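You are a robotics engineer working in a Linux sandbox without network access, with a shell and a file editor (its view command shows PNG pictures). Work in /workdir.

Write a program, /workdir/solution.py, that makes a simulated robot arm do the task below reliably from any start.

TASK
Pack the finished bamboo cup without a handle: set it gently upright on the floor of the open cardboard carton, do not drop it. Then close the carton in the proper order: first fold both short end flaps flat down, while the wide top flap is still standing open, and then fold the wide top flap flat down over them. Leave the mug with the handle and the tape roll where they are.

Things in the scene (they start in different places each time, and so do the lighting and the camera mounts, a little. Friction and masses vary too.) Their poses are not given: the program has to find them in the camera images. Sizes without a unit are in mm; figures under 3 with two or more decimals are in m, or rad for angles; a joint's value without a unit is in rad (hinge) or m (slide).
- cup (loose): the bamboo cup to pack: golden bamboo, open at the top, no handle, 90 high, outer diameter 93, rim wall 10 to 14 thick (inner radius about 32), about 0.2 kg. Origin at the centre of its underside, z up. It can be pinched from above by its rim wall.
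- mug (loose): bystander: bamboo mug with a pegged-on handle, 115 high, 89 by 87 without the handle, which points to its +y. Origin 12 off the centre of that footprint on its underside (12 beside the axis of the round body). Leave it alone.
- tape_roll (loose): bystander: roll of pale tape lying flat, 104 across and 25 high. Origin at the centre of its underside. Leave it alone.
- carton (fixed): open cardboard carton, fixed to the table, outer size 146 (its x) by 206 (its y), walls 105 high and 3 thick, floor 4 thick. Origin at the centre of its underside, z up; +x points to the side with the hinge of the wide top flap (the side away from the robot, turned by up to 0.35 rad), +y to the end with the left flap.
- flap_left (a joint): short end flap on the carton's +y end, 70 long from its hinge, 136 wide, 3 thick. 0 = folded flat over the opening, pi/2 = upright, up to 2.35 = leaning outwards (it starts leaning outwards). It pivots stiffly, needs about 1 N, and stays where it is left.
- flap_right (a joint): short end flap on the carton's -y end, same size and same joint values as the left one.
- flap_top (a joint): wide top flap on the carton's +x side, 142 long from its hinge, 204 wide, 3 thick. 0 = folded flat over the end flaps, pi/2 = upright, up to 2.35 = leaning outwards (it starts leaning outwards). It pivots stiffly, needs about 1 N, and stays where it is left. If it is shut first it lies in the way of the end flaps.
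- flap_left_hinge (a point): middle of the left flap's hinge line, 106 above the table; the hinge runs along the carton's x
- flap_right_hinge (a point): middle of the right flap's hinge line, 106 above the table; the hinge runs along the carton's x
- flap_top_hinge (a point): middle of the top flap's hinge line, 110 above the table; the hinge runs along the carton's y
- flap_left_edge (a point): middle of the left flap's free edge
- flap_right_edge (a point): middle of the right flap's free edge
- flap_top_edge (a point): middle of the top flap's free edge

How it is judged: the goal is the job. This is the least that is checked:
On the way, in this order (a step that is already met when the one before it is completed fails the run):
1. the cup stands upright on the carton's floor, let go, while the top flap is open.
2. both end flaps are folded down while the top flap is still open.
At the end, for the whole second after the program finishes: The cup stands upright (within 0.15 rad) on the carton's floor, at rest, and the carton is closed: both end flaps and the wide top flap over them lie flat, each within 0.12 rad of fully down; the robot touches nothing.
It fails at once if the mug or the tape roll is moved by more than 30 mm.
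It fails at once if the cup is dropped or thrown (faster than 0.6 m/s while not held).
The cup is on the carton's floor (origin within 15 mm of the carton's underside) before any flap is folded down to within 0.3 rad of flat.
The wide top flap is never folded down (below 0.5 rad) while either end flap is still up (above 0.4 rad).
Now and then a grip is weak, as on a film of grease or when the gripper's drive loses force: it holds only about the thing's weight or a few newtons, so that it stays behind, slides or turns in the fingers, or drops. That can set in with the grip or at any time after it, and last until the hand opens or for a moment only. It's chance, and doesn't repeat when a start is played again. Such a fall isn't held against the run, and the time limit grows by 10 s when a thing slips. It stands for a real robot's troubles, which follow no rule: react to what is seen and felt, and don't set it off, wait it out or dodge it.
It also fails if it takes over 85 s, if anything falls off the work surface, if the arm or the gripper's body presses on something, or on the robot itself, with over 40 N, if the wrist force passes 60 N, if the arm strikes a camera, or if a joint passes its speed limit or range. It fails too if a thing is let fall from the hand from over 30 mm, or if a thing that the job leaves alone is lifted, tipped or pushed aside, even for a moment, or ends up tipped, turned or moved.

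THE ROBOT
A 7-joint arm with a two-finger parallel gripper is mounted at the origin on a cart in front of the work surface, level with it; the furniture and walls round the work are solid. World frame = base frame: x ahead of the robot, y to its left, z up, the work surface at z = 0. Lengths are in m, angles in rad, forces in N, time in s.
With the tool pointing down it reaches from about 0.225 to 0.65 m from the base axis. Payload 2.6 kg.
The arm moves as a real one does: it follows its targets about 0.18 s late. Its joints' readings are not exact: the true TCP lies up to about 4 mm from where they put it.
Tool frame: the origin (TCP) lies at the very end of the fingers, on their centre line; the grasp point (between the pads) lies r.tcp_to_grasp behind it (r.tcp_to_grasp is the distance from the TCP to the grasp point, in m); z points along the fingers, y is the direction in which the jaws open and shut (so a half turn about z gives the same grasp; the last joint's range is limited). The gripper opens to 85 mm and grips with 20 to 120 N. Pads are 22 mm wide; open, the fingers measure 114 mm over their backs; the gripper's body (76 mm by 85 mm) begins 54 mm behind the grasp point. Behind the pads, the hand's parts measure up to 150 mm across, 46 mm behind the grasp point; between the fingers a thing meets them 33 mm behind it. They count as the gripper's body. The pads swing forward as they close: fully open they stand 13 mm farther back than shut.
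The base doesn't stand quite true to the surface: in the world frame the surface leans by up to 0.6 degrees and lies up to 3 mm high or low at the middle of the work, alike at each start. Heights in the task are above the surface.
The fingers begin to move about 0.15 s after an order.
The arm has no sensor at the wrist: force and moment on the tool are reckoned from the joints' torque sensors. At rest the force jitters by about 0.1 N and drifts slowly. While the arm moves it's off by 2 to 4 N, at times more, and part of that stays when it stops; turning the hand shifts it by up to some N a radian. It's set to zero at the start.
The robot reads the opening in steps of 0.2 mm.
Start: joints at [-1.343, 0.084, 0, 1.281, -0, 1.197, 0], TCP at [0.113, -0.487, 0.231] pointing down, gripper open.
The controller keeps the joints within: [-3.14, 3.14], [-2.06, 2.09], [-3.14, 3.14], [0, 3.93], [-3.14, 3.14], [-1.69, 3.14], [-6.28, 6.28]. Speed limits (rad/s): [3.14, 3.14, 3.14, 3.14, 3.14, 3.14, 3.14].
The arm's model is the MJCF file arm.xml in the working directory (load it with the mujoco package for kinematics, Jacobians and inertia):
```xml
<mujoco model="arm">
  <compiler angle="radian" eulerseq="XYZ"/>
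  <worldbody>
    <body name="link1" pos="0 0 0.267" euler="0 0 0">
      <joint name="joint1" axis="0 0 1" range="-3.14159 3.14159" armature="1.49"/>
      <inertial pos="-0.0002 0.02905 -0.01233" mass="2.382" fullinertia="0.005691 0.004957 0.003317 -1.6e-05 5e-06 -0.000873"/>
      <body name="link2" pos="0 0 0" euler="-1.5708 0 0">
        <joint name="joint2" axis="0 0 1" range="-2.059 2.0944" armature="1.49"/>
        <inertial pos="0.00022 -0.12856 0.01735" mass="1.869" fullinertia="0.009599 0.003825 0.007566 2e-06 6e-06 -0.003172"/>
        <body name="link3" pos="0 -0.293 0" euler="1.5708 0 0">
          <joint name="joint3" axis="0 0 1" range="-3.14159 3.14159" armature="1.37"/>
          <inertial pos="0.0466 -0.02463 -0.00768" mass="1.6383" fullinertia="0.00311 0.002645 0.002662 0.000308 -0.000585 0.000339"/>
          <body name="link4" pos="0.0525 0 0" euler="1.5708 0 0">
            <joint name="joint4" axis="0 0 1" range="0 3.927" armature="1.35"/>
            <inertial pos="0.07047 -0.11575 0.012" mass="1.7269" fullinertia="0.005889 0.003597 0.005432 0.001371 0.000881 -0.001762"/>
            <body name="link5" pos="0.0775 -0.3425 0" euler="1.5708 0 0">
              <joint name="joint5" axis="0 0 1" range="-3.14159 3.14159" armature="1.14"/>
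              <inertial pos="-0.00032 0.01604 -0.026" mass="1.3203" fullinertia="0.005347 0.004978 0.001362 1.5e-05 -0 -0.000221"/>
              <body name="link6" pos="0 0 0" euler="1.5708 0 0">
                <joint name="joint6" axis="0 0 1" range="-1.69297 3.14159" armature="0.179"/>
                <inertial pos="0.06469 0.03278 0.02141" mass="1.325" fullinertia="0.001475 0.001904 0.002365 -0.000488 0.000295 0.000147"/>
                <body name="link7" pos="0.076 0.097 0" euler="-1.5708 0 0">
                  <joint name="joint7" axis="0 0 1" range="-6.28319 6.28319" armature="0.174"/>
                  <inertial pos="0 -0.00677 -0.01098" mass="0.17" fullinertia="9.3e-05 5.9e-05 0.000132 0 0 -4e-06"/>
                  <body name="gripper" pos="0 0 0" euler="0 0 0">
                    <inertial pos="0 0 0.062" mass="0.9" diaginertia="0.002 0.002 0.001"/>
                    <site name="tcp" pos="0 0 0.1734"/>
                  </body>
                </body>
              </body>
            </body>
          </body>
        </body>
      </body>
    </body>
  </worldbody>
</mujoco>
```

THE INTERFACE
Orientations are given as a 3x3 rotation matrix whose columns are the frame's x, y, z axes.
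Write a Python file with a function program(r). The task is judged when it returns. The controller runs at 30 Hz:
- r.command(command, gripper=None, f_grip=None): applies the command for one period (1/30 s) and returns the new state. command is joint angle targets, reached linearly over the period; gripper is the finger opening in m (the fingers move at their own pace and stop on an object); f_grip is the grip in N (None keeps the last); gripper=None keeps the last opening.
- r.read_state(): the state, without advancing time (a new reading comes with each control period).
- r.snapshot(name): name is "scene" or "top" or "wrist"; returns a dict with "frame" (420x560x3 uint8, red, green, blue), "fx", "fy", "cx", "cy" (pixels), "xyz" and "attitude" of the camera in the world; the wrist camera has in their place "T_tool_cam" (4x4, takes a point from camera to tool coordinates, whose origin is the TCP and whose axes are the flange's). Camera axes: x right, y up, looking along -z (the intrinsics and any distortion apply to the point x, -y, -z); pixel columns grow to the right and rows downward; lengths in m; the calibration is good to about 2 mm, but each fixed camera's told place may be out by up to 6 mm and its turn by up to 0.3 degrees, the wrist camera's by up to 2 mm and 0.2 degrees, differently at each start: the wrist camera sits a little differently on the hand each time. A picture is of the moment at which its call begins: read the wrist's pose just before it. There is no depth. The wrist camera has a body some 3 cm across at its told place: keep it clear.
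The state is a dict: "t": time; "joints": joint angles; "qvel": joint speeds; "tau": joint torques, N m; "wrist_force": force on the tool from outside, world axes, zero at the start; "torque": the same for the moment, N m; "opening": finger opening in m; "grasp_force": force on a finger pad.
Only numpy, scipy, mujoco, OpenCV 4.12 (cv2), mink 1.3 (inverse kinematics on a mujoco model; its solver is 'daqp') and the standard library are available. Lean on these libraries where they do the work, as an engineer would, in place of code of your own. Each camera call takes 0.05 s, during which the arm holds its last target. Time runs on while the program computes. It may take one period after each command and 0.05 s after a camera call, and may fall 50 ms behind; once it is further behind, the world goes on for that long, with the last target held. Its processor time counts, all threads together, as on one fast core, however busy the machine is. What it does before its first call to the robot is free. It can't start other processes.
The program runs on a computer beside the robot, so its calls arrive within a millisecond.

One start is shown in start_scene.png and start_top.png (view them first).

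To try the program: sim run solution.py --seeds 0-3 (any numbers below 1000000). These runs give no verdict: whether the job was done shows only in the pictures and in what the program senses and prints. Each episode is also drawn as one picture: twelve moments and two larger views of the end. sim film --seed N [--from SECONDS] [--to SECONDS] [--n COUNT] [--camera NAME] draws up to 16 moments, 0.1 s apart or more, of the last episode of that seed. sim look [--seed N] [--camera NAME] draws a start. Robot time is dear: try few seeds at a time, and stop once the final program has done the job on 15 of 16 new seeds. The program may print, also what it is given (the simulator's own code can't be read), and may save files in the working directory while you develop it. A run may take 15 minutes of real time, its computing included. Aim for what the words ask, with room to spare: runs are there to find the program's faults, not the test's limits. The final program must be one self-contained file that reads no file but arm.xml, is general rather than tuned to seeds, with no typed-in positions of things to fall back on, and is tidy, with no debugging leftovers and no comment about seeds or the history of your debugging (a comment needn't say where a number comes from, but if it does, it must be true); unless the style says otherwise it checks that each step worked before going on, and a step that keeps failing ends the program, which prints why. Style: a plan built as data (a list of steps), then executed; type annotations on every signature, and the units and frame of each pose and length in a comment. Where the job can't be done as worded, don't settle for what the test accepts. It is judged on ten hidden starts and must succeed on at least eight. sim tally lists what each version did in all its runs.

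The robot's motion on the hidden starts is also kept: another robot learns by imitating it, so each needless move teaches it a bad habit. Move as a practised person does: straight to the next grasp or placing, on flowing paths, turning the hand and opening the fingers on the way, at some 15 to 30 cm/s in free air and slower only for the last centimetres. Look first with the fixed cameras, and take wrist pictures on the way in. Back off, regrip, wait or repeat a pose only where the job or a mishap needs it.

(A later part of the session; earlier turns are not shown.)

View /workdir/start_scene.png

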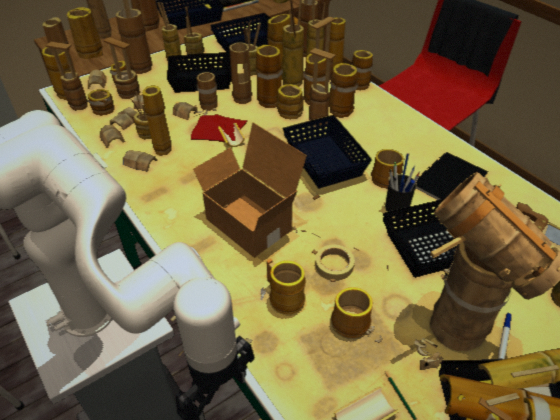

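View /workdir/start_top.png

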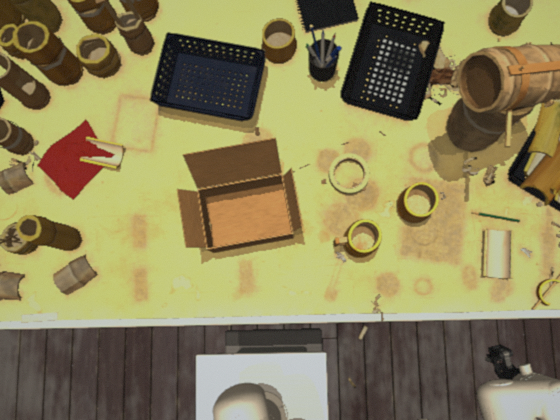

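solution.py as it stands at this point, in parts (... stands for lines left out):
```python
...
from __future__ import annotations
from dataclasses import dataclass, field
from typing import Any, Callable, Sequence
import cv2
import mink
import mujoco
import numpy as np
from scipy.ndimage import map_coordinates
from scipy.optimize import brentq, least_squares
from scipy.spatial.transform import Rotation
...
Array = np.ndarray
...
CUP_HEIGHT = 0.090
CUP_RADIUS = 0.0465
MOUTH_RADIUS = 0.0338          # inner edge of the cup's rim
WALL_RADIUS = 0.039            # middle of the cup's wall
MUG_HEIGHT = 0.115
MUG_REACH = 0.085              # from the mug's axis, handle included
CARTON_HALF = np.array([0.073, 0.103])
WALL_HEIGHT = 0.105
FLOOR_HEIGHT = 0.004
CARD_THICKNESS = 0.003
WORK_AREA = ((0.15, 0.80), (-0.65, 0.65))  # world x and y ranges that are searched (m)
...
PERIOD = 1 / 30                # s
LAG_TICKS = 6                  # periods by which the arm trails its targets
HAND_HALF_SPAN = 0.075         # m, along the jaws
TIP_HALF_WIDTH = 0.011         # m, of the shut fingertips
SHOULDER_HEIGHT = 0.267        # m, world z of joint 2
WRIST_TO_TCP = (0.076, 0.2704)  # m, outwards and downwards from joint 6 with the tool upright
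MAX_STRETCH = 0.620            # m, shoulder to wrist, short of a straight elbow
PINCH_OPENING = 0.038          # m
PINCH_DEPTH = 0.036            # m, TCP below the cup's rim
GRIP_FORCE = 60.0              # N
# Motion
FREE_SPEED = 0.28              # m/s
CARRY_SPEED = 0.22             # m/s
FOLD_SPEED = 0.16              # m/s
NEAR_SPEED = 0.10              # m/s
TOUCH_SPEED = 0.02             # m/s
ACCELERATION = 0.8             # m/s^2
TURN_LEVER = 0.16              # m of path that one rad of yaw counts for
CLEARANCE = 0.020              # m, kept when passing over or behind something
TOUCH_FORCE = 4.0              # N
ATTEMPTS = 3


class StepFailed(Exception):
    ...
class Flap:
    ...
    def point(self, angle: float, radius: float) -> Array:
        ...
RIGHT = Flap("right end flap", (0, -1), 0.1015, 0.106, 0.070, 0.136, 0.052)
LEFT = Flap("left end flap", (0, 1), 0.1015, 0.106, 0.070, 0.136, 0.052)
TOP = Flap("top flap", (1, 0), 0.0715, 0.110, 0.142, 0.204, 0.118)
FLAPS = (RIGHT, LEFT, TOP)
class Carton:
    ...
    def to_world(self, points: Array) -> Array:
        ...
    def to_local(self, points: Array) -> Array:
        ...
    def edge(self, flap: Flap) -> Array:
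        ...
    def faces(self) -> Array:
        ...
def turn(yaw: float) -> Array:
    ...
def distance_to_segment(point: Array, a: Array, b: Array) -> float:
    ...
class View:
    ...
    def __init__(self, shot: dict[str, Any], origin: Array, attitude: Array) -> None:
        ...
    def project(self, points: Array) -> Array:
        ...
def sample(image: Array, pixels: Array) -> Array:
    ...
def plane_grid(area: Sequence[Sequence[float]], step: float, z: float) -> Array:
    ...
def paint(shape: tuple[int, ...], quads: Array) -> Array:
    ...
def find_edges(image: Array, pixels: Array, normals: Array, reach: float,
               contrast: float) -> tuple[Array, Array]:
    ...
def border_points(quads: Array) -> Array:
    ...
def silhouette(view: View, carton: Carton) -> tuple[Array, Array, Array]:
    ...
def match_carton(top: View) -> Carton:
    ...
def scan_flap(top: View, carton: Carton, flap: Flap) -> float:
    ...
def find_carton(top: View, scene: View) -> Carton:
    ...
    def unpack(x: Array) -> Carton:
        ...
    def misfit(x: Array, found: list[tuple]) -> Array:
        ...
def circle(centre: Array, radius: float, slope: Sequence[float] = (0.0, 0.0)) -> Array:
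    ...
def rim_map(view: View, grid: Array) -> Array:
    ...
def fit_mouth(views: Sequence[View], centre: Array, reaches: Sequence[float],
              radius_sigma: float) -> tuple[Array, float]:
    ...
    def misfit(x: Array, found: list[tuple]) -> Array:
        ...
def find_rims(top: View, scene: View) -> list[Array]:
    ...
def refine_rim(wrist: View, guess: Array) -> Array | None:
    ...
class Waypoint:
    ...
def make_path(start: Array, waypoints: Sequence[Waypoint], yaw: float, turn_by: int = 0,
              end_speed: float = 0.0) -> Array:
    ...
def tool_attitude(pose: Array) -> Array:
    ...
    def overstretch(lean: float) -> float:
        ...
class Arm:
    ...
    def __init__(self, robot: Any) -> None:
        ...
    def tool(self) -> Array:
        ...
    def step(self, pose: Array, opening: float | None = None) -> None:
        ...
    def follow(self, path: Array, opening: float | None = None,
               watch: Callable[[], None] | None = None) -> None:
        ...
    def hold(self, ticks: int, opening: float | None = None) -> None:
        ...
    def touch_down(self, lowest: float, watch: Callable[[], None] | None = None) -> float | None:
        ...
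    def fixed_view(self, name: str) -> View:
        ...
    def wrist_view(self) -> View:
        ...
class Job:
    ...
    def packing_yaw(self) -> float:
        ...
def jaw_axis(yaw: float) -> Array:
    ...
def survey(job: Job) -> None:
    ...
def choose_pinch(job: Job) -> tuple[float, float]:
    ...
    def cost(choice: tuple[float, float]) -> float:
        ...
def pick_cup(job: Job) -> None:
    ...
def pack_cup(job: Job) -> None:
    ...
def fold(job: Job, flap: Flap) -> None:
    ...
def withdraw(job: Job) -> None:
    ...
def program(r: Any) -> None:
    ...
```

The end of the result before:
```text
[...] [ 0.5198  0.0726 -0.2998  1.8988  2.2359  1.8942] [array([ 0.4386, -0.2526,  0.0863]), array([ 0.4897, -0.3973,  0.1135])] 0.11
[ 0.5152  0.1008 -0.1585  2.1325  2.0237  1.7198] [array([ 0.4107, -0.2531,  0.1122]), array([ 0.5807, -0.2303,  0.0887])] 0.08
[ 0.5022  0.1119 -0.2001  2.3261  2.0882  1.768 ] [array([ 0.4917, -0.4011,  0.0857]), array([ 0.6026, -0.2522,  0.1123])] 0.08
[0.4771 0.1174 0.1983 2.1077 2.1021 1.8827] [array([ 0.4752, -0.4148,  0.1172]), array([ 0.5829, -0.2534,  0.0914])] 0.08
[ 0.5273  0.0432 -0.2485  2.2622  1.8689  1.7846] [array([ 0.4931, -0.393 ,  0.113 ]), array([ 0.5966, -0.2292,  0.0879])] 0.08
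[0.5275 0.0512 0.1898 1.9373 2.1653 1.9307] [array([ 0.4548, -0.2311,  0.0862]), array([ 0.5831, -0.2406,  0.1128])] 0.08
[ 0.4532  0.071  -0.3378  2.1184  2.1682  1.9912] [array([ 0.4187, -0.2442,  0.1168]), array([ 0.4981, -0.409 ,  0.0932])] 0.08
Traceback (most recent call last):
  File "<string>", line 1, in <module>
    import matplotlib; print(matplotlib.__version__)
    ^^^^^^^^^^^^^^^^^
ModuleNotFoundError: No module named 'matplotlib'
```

```bash
cd /workdir; cat > dry.py <<'E'
import pickle,glob,time,sys,io,contextlib
import solution as S, numpy as np
np.set_printoptions(precision=3,suppress=True,linewidth=200)
S.refine_rim=lambda v,g:g
class R:
    def __init__(s,d): s.d=d; s.st=dict(d['state']); s.Q=[]
    def read_state(s): return s.st
    def snapshot(s,n): return s.d[n]
    def command(s,q,gripper=None,f_grip=None):
        s.Q.append(np.array(q)); s.st=dict(s.st,joints=np.array(q)); return s.st
st=S.Arm.step; E=[]
def step(a,p,o=None):
    st(a,p,o); E.append(np.linalg.norm(a.tool()[:3,3]-p[:3]))
S.Arm.step=step
for f in sorted(glob.glob('data/s_*.pkl')):
    r=R(pickle.load(open(f,'rb')));E.clear();t=time.process_time()
    with contextlib.redirect_stdout(io.StringIO()): S.program(r)
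    Q=np.array(r.Q); print(round(len(Q)/30,1),abs(np.diff(Q,axis=0)).max(0)*30,round(max(E),4),Q.min(0),Q.max(0),round((time.process_time()-t)/len(Q),4))
E
OMP_NUM_THREADS=1 python dry.py
```

```text
21.3 [0.607 0.763 0.    1.1   0.    0.742 2.13 ] 0.0 [-1.342 -0.069 -0.     0.877 -0.     0.682  0.001] [ 0.388  0.695  0.     1.847 -0.     1.415  3.823] 0.0009
20.7 [0.644 1.071 0.    1.704 0.    0.811 2.166] 0.0 [-1.342 -0.127 -0.     0.873 -0.     0.674  0.001] [0.55  0.68  0.    2.141 0.    1.513 3.38 ] 0.0009
21.2 [0.583 0.908 0.    1.391 0.    0.727 2.115] 0.0 [-1.342  0.001 -0.     0.984 -0.     0.721  0.001] [0.349 0.726 0.    2.11  0.    1.5   3.833] 0.0008
21.2 [0.579 0.793 0.    1.106 0.    0.769 2.275] 0.0 [-1.342 -0.112 -0.     0.793 -0.     0.65   0.001] [ 0.436  0.617  0.     1.792 -0.     1.396  3.523] 0.0005
21.2 [0.579 0.93  0.    1.43  0.    0.753 1.968] 0.0 [-1.342  0.009 -0.     0.932 -0.     0.7    0.001] [0.389 0.742 0.    2.085 0.    1.491 3.622] 0.0005
20.8 [0.62  1.042 0.    1.702 0.    0.76  2.337] 0.0 [-1.342 -0.089 -0.     0.983 -0.     0.707  0.001] [0.398 0.689 0.    2.141 0.    1.514 3.839] 0.0005
21.0 [0.591 0.959 0.    1.487 0.    0.743 2.058] 0.0 [-1.342 -0.008 -0.     1.05  -0.     0.746  0.001] [0.451 0.646 0.    2.141 0.    1.526 3.751] 0.0005
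21.5 [0.568 0.895 0.    1.383 0.    0.731 2.278] 0.0 [-1.342  0.035 -0.     1.003 -0.     0.731  0.001] [0.475 0.624 0.    2.106 0.    1.503 3.817] 0.0005
21.4 [0.581 0.95  0.    1.464 0.    0.778 1.784] 0.0 [-1.342 -0.01  -0.     0.909 -0.     0.69   0.001] [0.566 0.618 0.    2.102 0.    1.494 3.509] 0.0005
21.0 [0.587 1.092 0.    1.74  0.    0.759 2.071] 0.0 [-1.342  0.001 -0.     1.065 -0.     0.752  0.001] [0.327 0.68  0.    2.141 0.    1.52  3.717] 0.0005
20.7 [0.585 1.043 0.    1.838 0.    0.871 2.171] 0.0 [-1.342  0.002 -0.     1.062 -0.     0.748  0.001] [0.418 0.702 0.    2.141 0.    1.507 3.37 ] 0.0005
21.7 [0.644 0.775 0.    1.137 0.    0.763 2.285] 0.0 [-1.342 -0.181 -0.     0.786 -0.     0.657  0.001] [ 0.429  0.683  0.     1.841 -0.     1.394  3.908] 0.0005
```

```bash
cd /workdir; sed -i 's/^TURN_LEVER = 0.16 /TURN_LEVER = 0.20 /' solution.py; cat solution.py harness.txt > dev.py; sim run dev.py --seeds 0; ls pics
```

```text
seed 0: ran (21.12 s)
  peaks (forces smoothed over 0.04 s; joint_speed as a share of its limit): {'wrist_N': 16.11, 'joint_speed': 0.61}
  printed:
    [0.5055 0.0464] -0.3422234335747128 [1.9553702698561972, 2.0954423720373896, 1.8363474891657106] [ 0.6052 -0.2334  0.087 ] [ 0.4544 -0.2226  0.1125]
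    refine [ 0.6052 -0.2334  0.09  ] [ 0.6029 -0.2307  0.1013] 0.5625
    grip 0.00806 58.172166587326615
    touch 0.056243070708094506 0.057999999999999996
    refine [0.4952 0.0264 0.094 ] [0.4919 0.0271 0.1032] 0.375
    right end flap 0.11036828389451714 0.1075
    left end flap 0.11045583679709975 0.1075
    top flap 0.11364263926955576 0.1115
    data/r_1799217446769266081.pkl t 19.6667
seed 0 drawn, picture: /workdir/pics/film_13_0.png
1 run
f.png
film_13_0.png
look_1.png
look_2.png
look_3.png
look_4.png
look_5.png
m_scene.png
m_top.png
```

View /workdir/pics/film_13_0.png

```bash
cd /workdir; cat > show.py <<'E'
import pickle,glob,sys,cv2,numpy as np,mujoco
f=sys.argv[1] if len(sys.argv)>1 else sorted(glob.glob('data/r_*.pkl'))[-1]
log,pics=pickle.load(open(f,'rb'))
ims=[p['frame'][...,::-1].copy() for n,st,p in pics[2:]]
for im,(n,st,p) in zip(ims,pics[2:]): cv2.putText(im,f"{st['t']:.1f}",(5,20),0,.7,(255,0,255),2)
while len(ims)%3: ims.append(ims[0]*0)
cv2.imwrite('pics/w.png',np.vstack([np.hstack(ims[i:i+3]) for i in range(0,len(ims),3)]))
m=mujoco.MjModel.from_xml_path('arm.xml');d=mujoco.MjData(m)
def fk(q): d.qpos[:]=q; mujoco.mj_kinematics(m,d); return d.site_xpos[0].copy()
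t=np.array([s['t'] for q,g,s in log]); C=np.array([fk(q) for q,g,s in log]); P=np.array([fk(s['joints']) for q,g,s in log]); F=np.array([s['wrist_force'] for q,g,s in log])
O=np.array([s['opening'] for q,g,s in log]); G=np.array([s['grasp_force'] for q,g,s in log])
V=np.r_[0,np.linalg.norm(np.diff(P,axis=0),axis=1)/np.diff(t)]
def panel(ys,lo,hi,name):
    im=np.full((220,1700,3),255,np.uint8); X=lambda x:x/t[-1]*1690
    for k in range(int(t[-1])+1): cv2.line(im,(int(X(k)),0),(int(X(k)),220),(220,220,220)); cv2.putText(im,str(k),(int(X(k)),215),0,.4,0)
    for v in np.linspace(lo,hi,7): y=int(219-(v-lo)/(hi-lo)*219); cv2.line(im,(0,y),(1700,y),(220,220,220)); cv2.putText(im,f'{v:.3g}',(0,y+10),0,.4,0)
    for y,c in zip(ys,[(0,0,255),(0,160,0),(255,0,0)]): cv2.polylines(im,[np.c_[X(t),219-(y-lo)/(hi-lo)*219].astype(np.int32)],False,c,1,cv2.LINE_AA)
    cv2.putText(im,name,(60,15),0,.5,0); return im
cv2.imwrite('pics/p.png',np.vstack([panel([C[:,2],P[:,2]],0,.3,'z'),panel([V],0,.36,'speed'),panel(F.T,-10,20,'F'),panel([O*1000,G],0,90,'open, grip')]))
if len(sys.argv)>2:
    np.set_printoptions(precision=4,suppress=True,linewidth=200)
    for i in np.flatnonzero((t>float(sys.argv[2]))&(t<float(sys.argv[3]))): print(f'{t[i]:.2f}',C[i],P[i],F[i].round(1),round(O[i],4),round(G[i],1))
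E
python show.py
```

View /workdir/pics/w.png

View /workdir/pics/p.png

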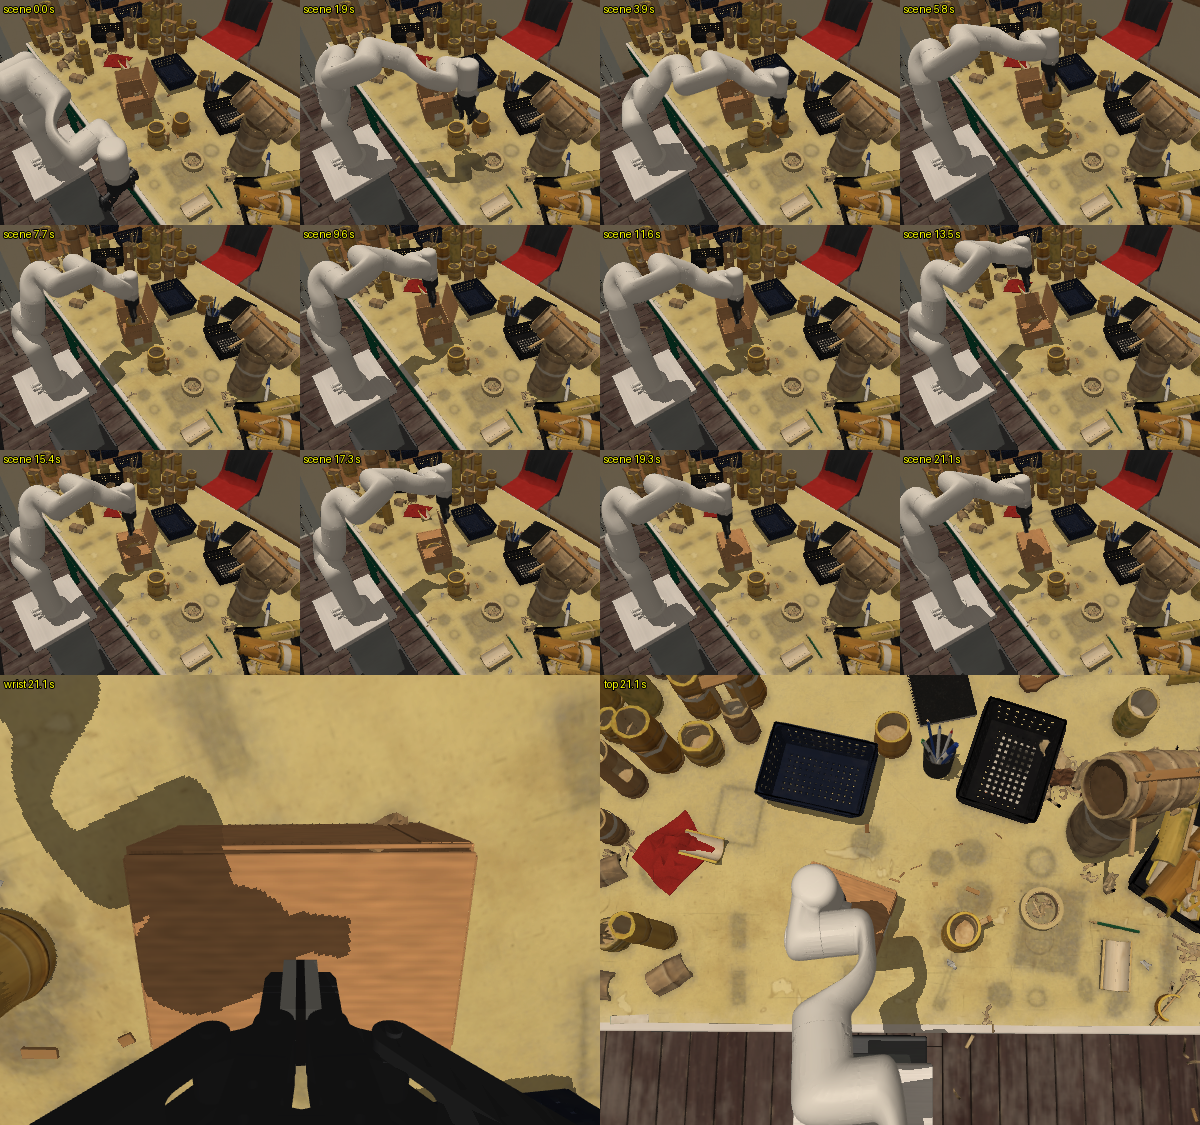

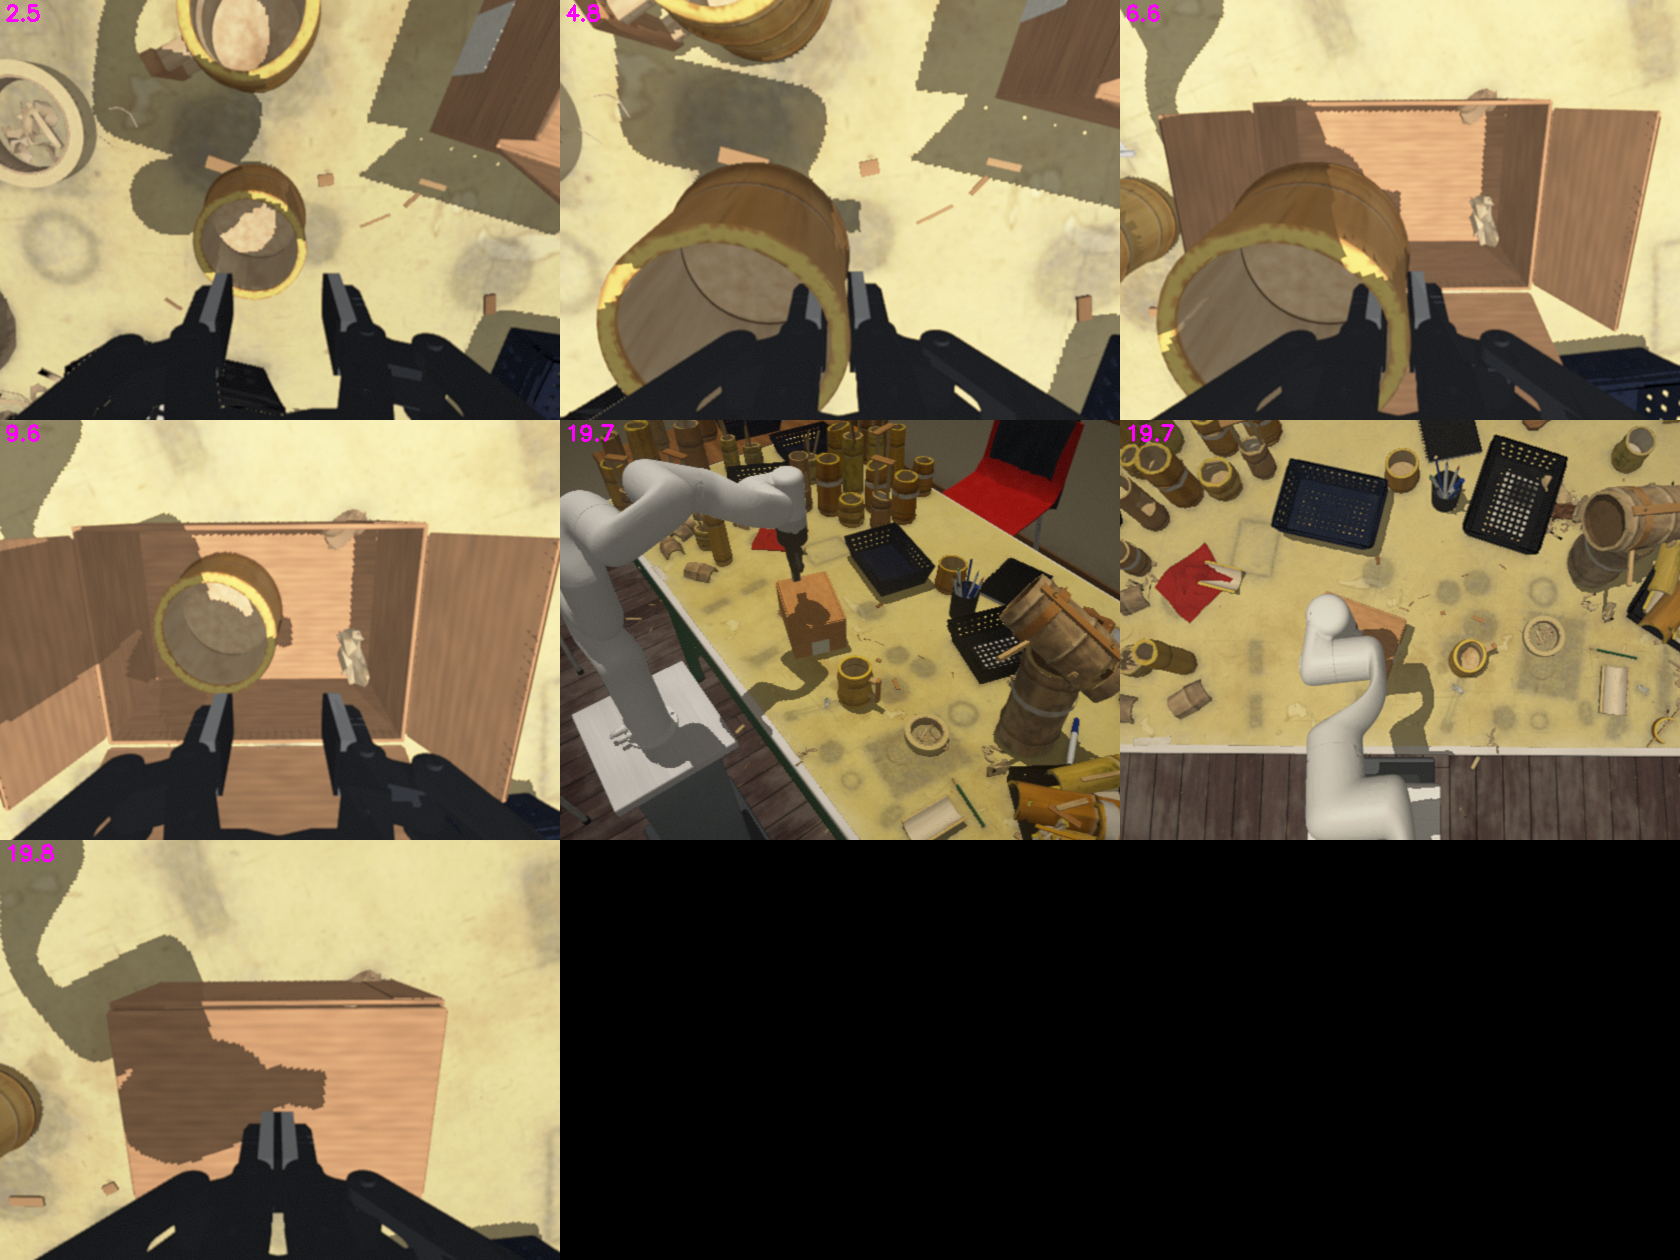

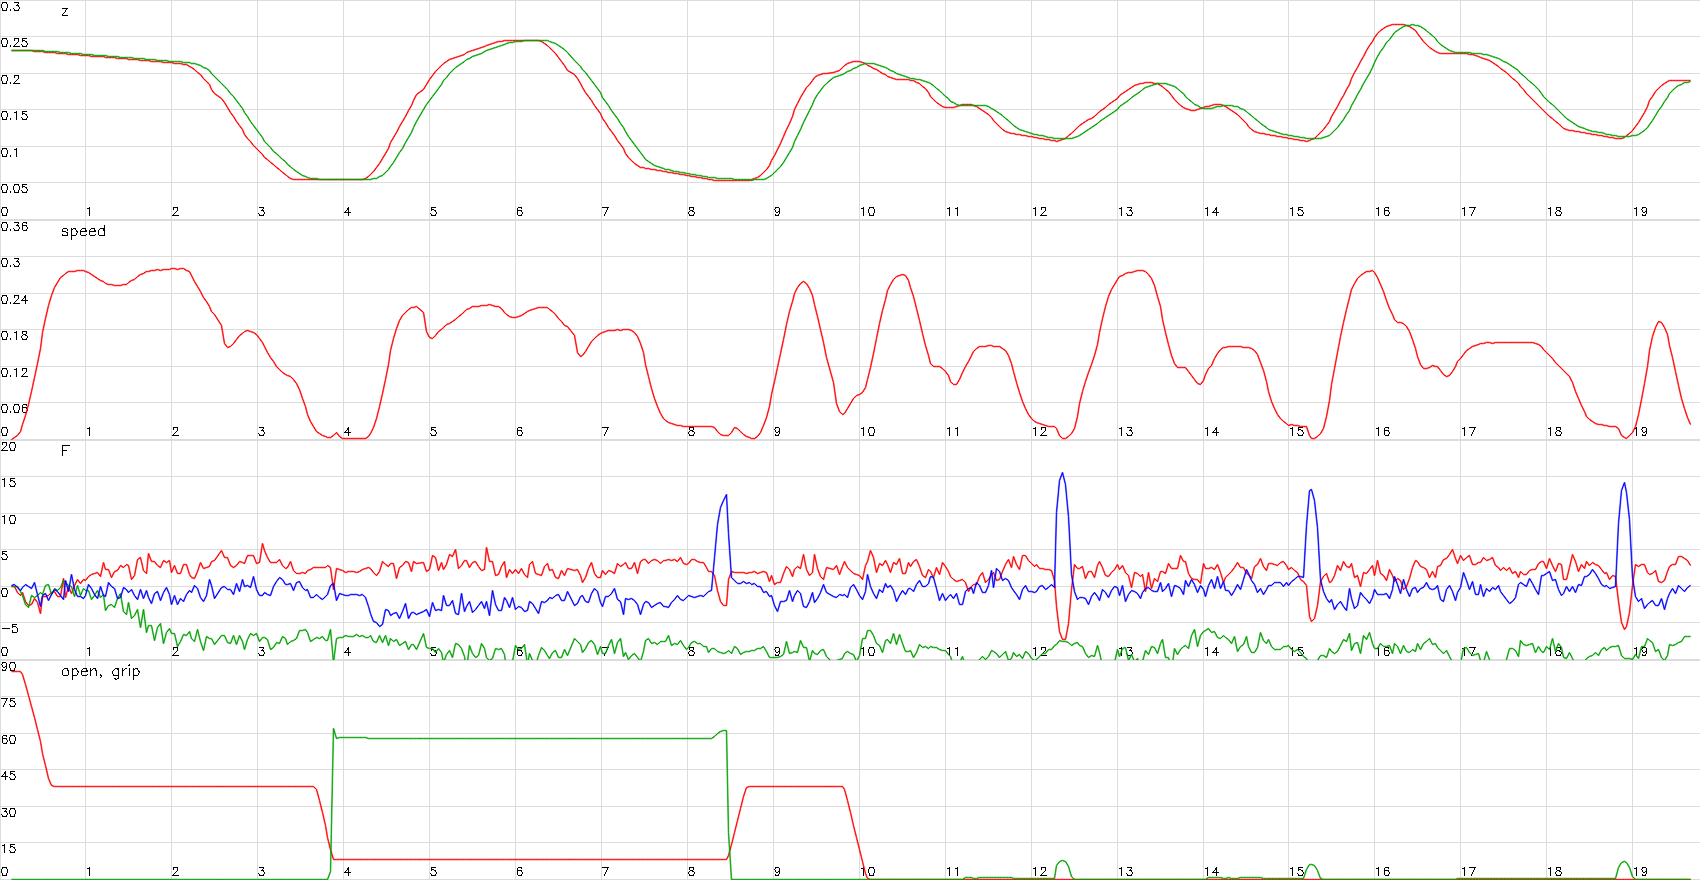

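```bash
cd /workdir; cat > rim.py <<'E'
import pickle,glob,sys
from solution import *
np.set_printoptions(precision=4,suppress=True,linewidth=200)
log,pics=pickle.load(open(sorted(glob.glob('data/r_*.pkl'))[0],'rb'))
m=mink.Configuration(mujoco.MjModel.from_xml_path('arm.xml'))
out=[]
for k,(n,st,p) in enumerate(pics[2:6]):
    m.update(st['joints']);T=m.get_transform_frame_to_world('tcp','site').as_matrix();C=T@p['T_tool_cam'];v=View(p,C[:3,3],C[:3,:3])
    c=[np.array([.6029,-.2307,.09]),None,None,np.array([.492,.027,.092])][k]
    if c is None: c=(T@[0,.039,-.036,1])[:3]
    g=plane_grid([(x-.06,x+.06) for x in c[:2]],.0003,c[2]); px=v.project(g)
    a=sample(v.frame,px)[...,::-1].copy(); b=cv2.applyColorMap(np.clip(sample(v.gold,px)*200,0,255).astype(np.uint8),cv2.COLORMAP_TURBO)
    for im in(a,b):
        for r in(.0338,.043): cv2.circle(im,(200,200),int(r/.0003),(255,255,255),1)
    out.append(np.vstack([a[:400,:400],b[:400,:400]]))
cv2.imwrite('pics/f.png',np.hstack(out))
E
python rim.py; python show.py $(ls data/r_*|head -1) 3.3 4.5 | cut -c1-120;  python show.py $(ls data/r_*|head -1) 11.9 12.6
```

View /workdir/pics/f.png

```text
3.32 [ 0.6046 -0.1918  0.061 ] [ 0.6046 -0.1918  0.0781] [ 2.4 -7.3  0.2] 0.038 0.0
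3.35 [ 0.6046 -0.1918  0.058 ] [ 0.6046 -0.1918  0.0746] [ 2.5 -8.   0.3] 0.038 0.0
3.38 [ 0.6046 -0.1918  0.0558] [ 0.6046 -0.1918  0.0712] [ 3.3 -7.6  0.3] 0.038 0.0
3.42 [ 0.6046 -0.1918  0.0547] [ 0.6046 -0.1918  0.0679] [ 2.2 -7.5 -0.7] 0.038 0.0
3.45 [ 0.6046 -0.1918  0.054 ] [ 0.6045 -0.1918  0.0649] [ 1.7 -7.3  0.5] 0.038 0.0
3.48 [ 0.6046 -0.1918  0.054 ] [ 0.6044 -0.1917  0.0622] [ 1.7 -6.1  0.6] 0.038 0.0
3.52 [ 0.6046 -0.1918  0.054 ] [ 0.6043 -0.1917  0.06  ] [ 1.8 -6.1 -0.2] 0.038 0.0
3.55 [ 0.6046 -0.1918  0.054 ] [ 0.6043 -0.1917  0.0583] [ 1.7 -5.9 -0.7] 0.038 0.0
3.58 [ 0.6046 -0.1918  0.054 ] [ 0.6042 -0.1917  0.0569] [ 2.2 -6.4 -0.5] 0.038 0.0
3.62 [ 0.6046 -0.1918  0.054 ] [ 0.6042 -0.1917  0.0559] [ 2.2 -7.5 -1.6] 0.038 0.0
3.65 [ 0.6046 -0.1918  0.054 ] [ 0.6042 -0.1917  0.0552] [ 2.5 -7.3 -1.5] 0.038 0.0
3.68 [ 0.6046 -0.1918  0.054 ] [ 0.6043 -0.1917  0.0548] [ 2.5 -7.1 -1.2] 0.0366 0.0
3.72 [ 0.6046 -0.1918  0.054 ] [ 0.6043 -0.1917  0.0545] [ 2.6 -7.2 -1.6] 0.0321 0.0
3.75 [ 0.6046 -0.1918  0.054 ] [ 0.6044 -0.1917  0.0543] [ 2.5 -7.  -1.9] 0.0271 0.0
3.78 [ 0.6046 -0.1918  0.054 ] [ 0.6044 -0.1917  0.0542] [ 2.6 -7.4 -1.4] 0.0222 0.0
3.82 [ 0.6046 -0.1918  0.054 ] [ 0.6044 -0.1917  0.0541] [ 2.8 -7.5 -1.2] 0.0172 0.0
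3.85 [ 0.6046 -0.1918  0.054 ] [ 0.6045 -0.1918  0.0541] [ 2.6 -6.   0. ] 0.0122 3.0
3.88 [ 0.6046 -0.1918  0.054 ] [ 0.6046 -0.1917  0.0541] [ -0.4 -10.4   0.3] 0.0081 61.9
3.92 [ 0.6046 -0.1918  0.054 ] [ 0.6044 -0.1917  0.0538] [ 2.4 -7.1 -2. ] 0.0081 57.9
3.95 [ 0.6046 -0.1918  0.054 ] [ 0.6043 -0.1917  0.0537] [ 2.2 -7.  -1.1] 0.0081 58.2
3.98 [ 0.6046 -0.1918  0.054 ] [ 0.6044 -0.1917  0.0538] [ 2.1 -7.  -1.2] 0.0081 58.2
4.02 [ 0.6046 -0.1918  0.054 ] [ 0.6044 -0.1917  0.0538] [ 1.9 -6.8 -1.3] 0.0081 58.2
4.05 [ 0.6046 -0.1918  0.054 ] [ 0.6044 -0.1917  0.0538] [ 2.  -6.9 -1.3] 0.0081 58.2
4.08 [ 0.6046 -0.1918  0.054 ] [ 0.6044 -0.1917  0.0538] [ 2.  -6.9 -1.2] 0.0081 58.2
4.12 [ 0.6046 -0.1918  0.054 ] [ 0.6044 -0.1917  0.0538] [ 2.  -6.9 -1.2] 0.0081 58.2
4.15 [ 0.6046 -0.1918  0.054 ] [ 0.6044 -0.1917  0.0538] [ 1.9 -6.7 -1.1] 0.0081 58.2
4.18 [ 0.6046 -0.1918  0.054 ] [ 0.6044 -0.1917  0.0538] [ 2.  -6.9 -1.3] 0.0081 58.2
4.22 [ 0.6046 -0.1918  0.0547] [ 0.6044 -0.1917  0.0538] [ 2.2 -6.8 -1.1] 0.0081 58.2
4.25 [ 0.6046 -0.1918  0.0558] [ 0.6043 -0.1917  0.0538] [ 2.5 -7.  -1.6] 0.0081 58.0
4.28 [ 0.6046 -0.1918  0.058 ] [ 0.6043 -0.1917  0.0539] [ 2.6 -7.1 -2.8] 0.0081 57.9
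4.32 [ 0.6046 -0.1918  0.0611] [ 0.6042 -0.1916  0.0542] [ 2.4 -6.8 -3.7] 0.0081 57.9
4.35 [ 0.6046 -0.1918  0.0651] [ 0.604  -0.1916  0.0548] [ 1.9 -7.7 -4.9] 0.0081 57.9
4.38 [ 0.6046 -0.1918  0.07  ] [ 0.6038 -0.1915  0.0559] [ 1.5 -7.7 -5.1] 0.0081 57.8
4.42 [ 0.6046 -0.1918  0.0757] [ 0.6037 -0.1915  0.0577] [ 2.1 -6.8 -5.5] 0.0081 57.8
4.45 [ 0.6046 -0.1918  0.0824] [ 0.6036 -0.1914  0.0602] [ 3.3 -7.7 -5.2] 0.0081 57.8
4.48 [ 0.6046 -0.1918  0.0897] [ 0.6035 -0.1914  0.0635] [ 2.9 -6.7 -3.2] 0.0081 57.8
11.93 [ 0.4824 -0.0095  0.1142] [ 0.4817 -0.0111  0.1195] [ 4.2 -8.9  0. ] -0.0 0.3
11.97 [ 0.4824 -0.0095  0.1135] [ 0.4819 -0.0106  0.1182] [ 3.5 -9.2 -0.7] -0.0 0.3
12.00 [ 0.4824 -0.0095  0.1128] [ 0.482  -0.0103  0.1172] [ 3.1 -9.9 -0.7] -0.0 0.3
12.03 [ 0.4824 -0.0095  0.1122] [ 0.4821 -0.0101  0.1162] [  2.7 -10.2  -0.9] -0.0 0.3
12.07 [ 0.4824 -0.0095  0.1115] [ 0.4822 -0.0099  0.1154] [  2.9 -10.   -0.8] -0.0 0.3
12.10 [ 0.4824 -0.0095  0.1108] [ 0.4822 -0.0098  0.1145] [ 2.3 -9.7 -0. ] -0.0 0.3
12.13 [ 0.4824 -0.0095  0.1102] [ 0.4823 -0.0098  0.1138] [ 2.4 -9.3  0.1] -0.0 0.3
12.17 [ 0.4824 -0.0095  0.1095] [ 0.4823 -0.0097  0.113 ] [ 2.2 -9.3 -0.5] -0.0 0.3
12.20 [ 0.4824 -0.0095  0.1088] [ 0.4823 -0.0096  0.1123] [ 2.3 -8.7 -0.2] -0.0 0.3
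12.23 [ 0.4824 -0.0095  0.1082] [ 0.4823 -0.0096  0.1116] [ 2.1 -8.7  0.2] -0.0 0.3
12.27 [ 0.4824 -0.0095  0.1075] [ 0.4823 -0.0095  0.1109] [ 0.8 -8.1 -0.2] -0.0 0.3
12.30 [ 0.4824 -0.0095  0.1068] [ 0.4824 -0.0095  0.1104] [-2.8 -8.1 10.1] -0.0 5.4
12.33 [ 0.4824 -0.0095  0.1075] [ 0.4825 -0.0095  0.1103] [-6.3 -7.5 14.4] -0.0 7.2
12.37 [ 0.4824 -0.0094  0.1086] [ 0.4826 -0.0095  0.1102] [-7.3 -7.6 15.5] -0.0 7.7
12.40 [ 0.4825 -0.0093  0.1107] [ 0.4826 -0.0095  0.1103] [-7.3 -7.6 13.9] -0.0 7.0
12.43 [ 0.4826 -0.0089  0.1137] [ 0.4825 -0.0095  0.1104] [-5.1 -7.8  9.5] -0.0 5.0
12.47 [ 0.4829 -0.0079  0.1175] [ 0.4824 -0.0095  0.1107] [-0.5 -8.2  1.6] -0.0 1.1
12.50 [ 0.4836 -0.0061  0.1216] [ 0.4824 -0.0093  0.1113] [ 3.  -7.9 -0.8] 0.0 0.0
12.53 [ 0.4844 -0.0037  0.1253] [ 0.4824 -0.009   0.1124] [ 2.3 -7.7 -1.9] 0.0 0.0
12.57 [ 0.4856 -0.0005  0.1285] [ 0.4826 -0.0083  0.1143] [ 2.3 -8.1 -1.6] 0.0 0.0
Traceback (most recent call last):
  File "/workdir/rim.py", line 12, in <module>
    a=sample(v.frame,px)[...,::-1].copy(); b=cv2.applyColorMap(np.clip(sample(v.gold,px)*200,0,255).astype(np.uint8),cv2.COLORMAP_TURBO)
             ^^^^^^^
AttributeError: 'View' object has no attribute 'frame'
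```

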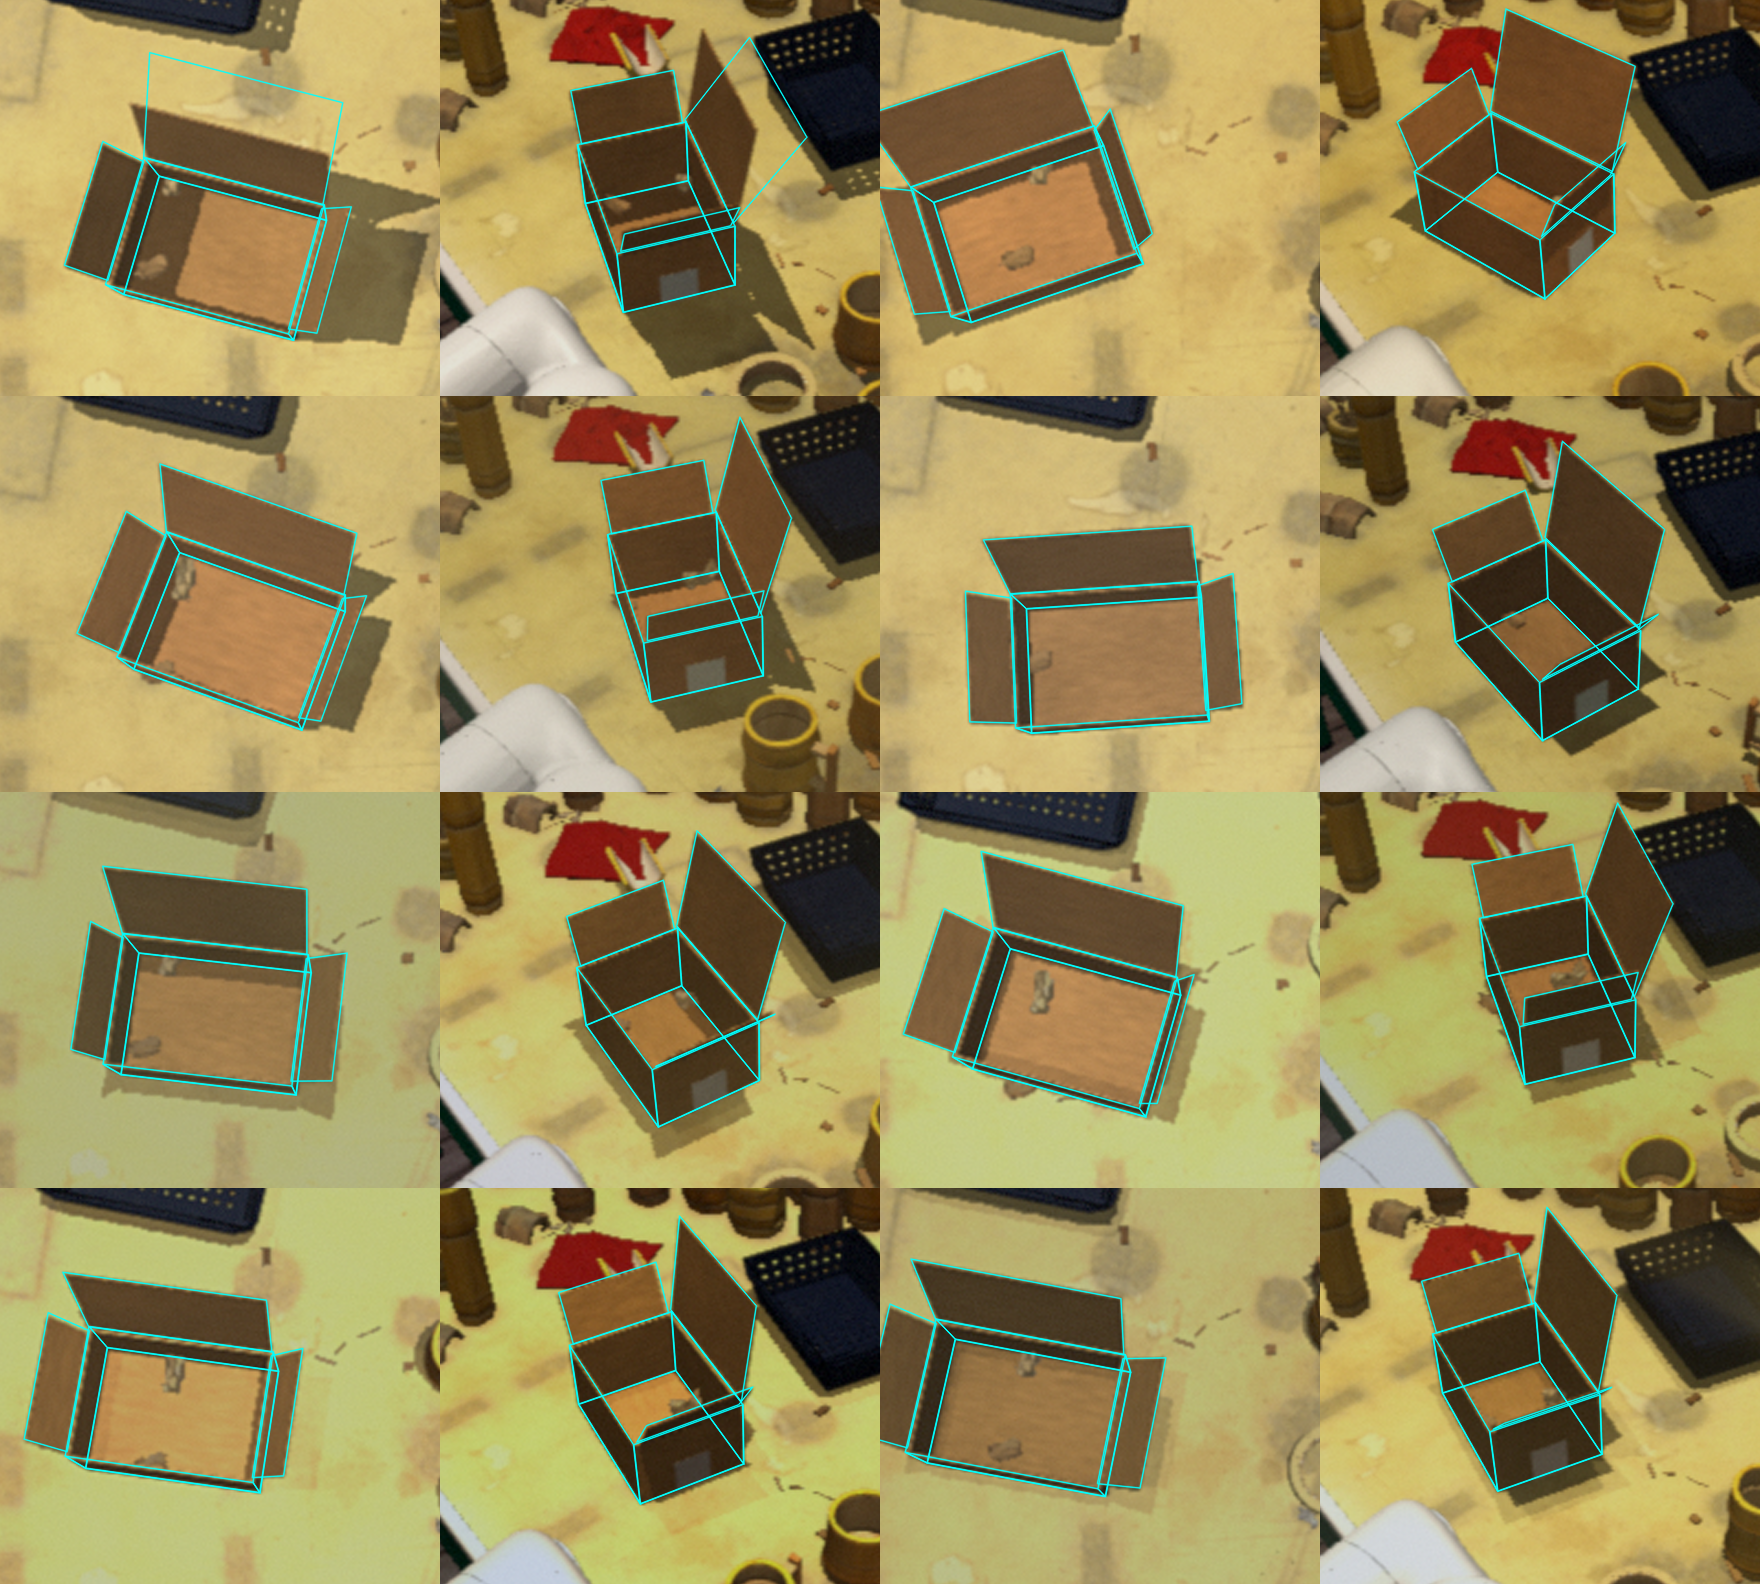

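```bash
cd /workdir; sed -i "s/v.frame/p['frame']/" rim.py; python rim.py
```

View /workdir/pics/f.png

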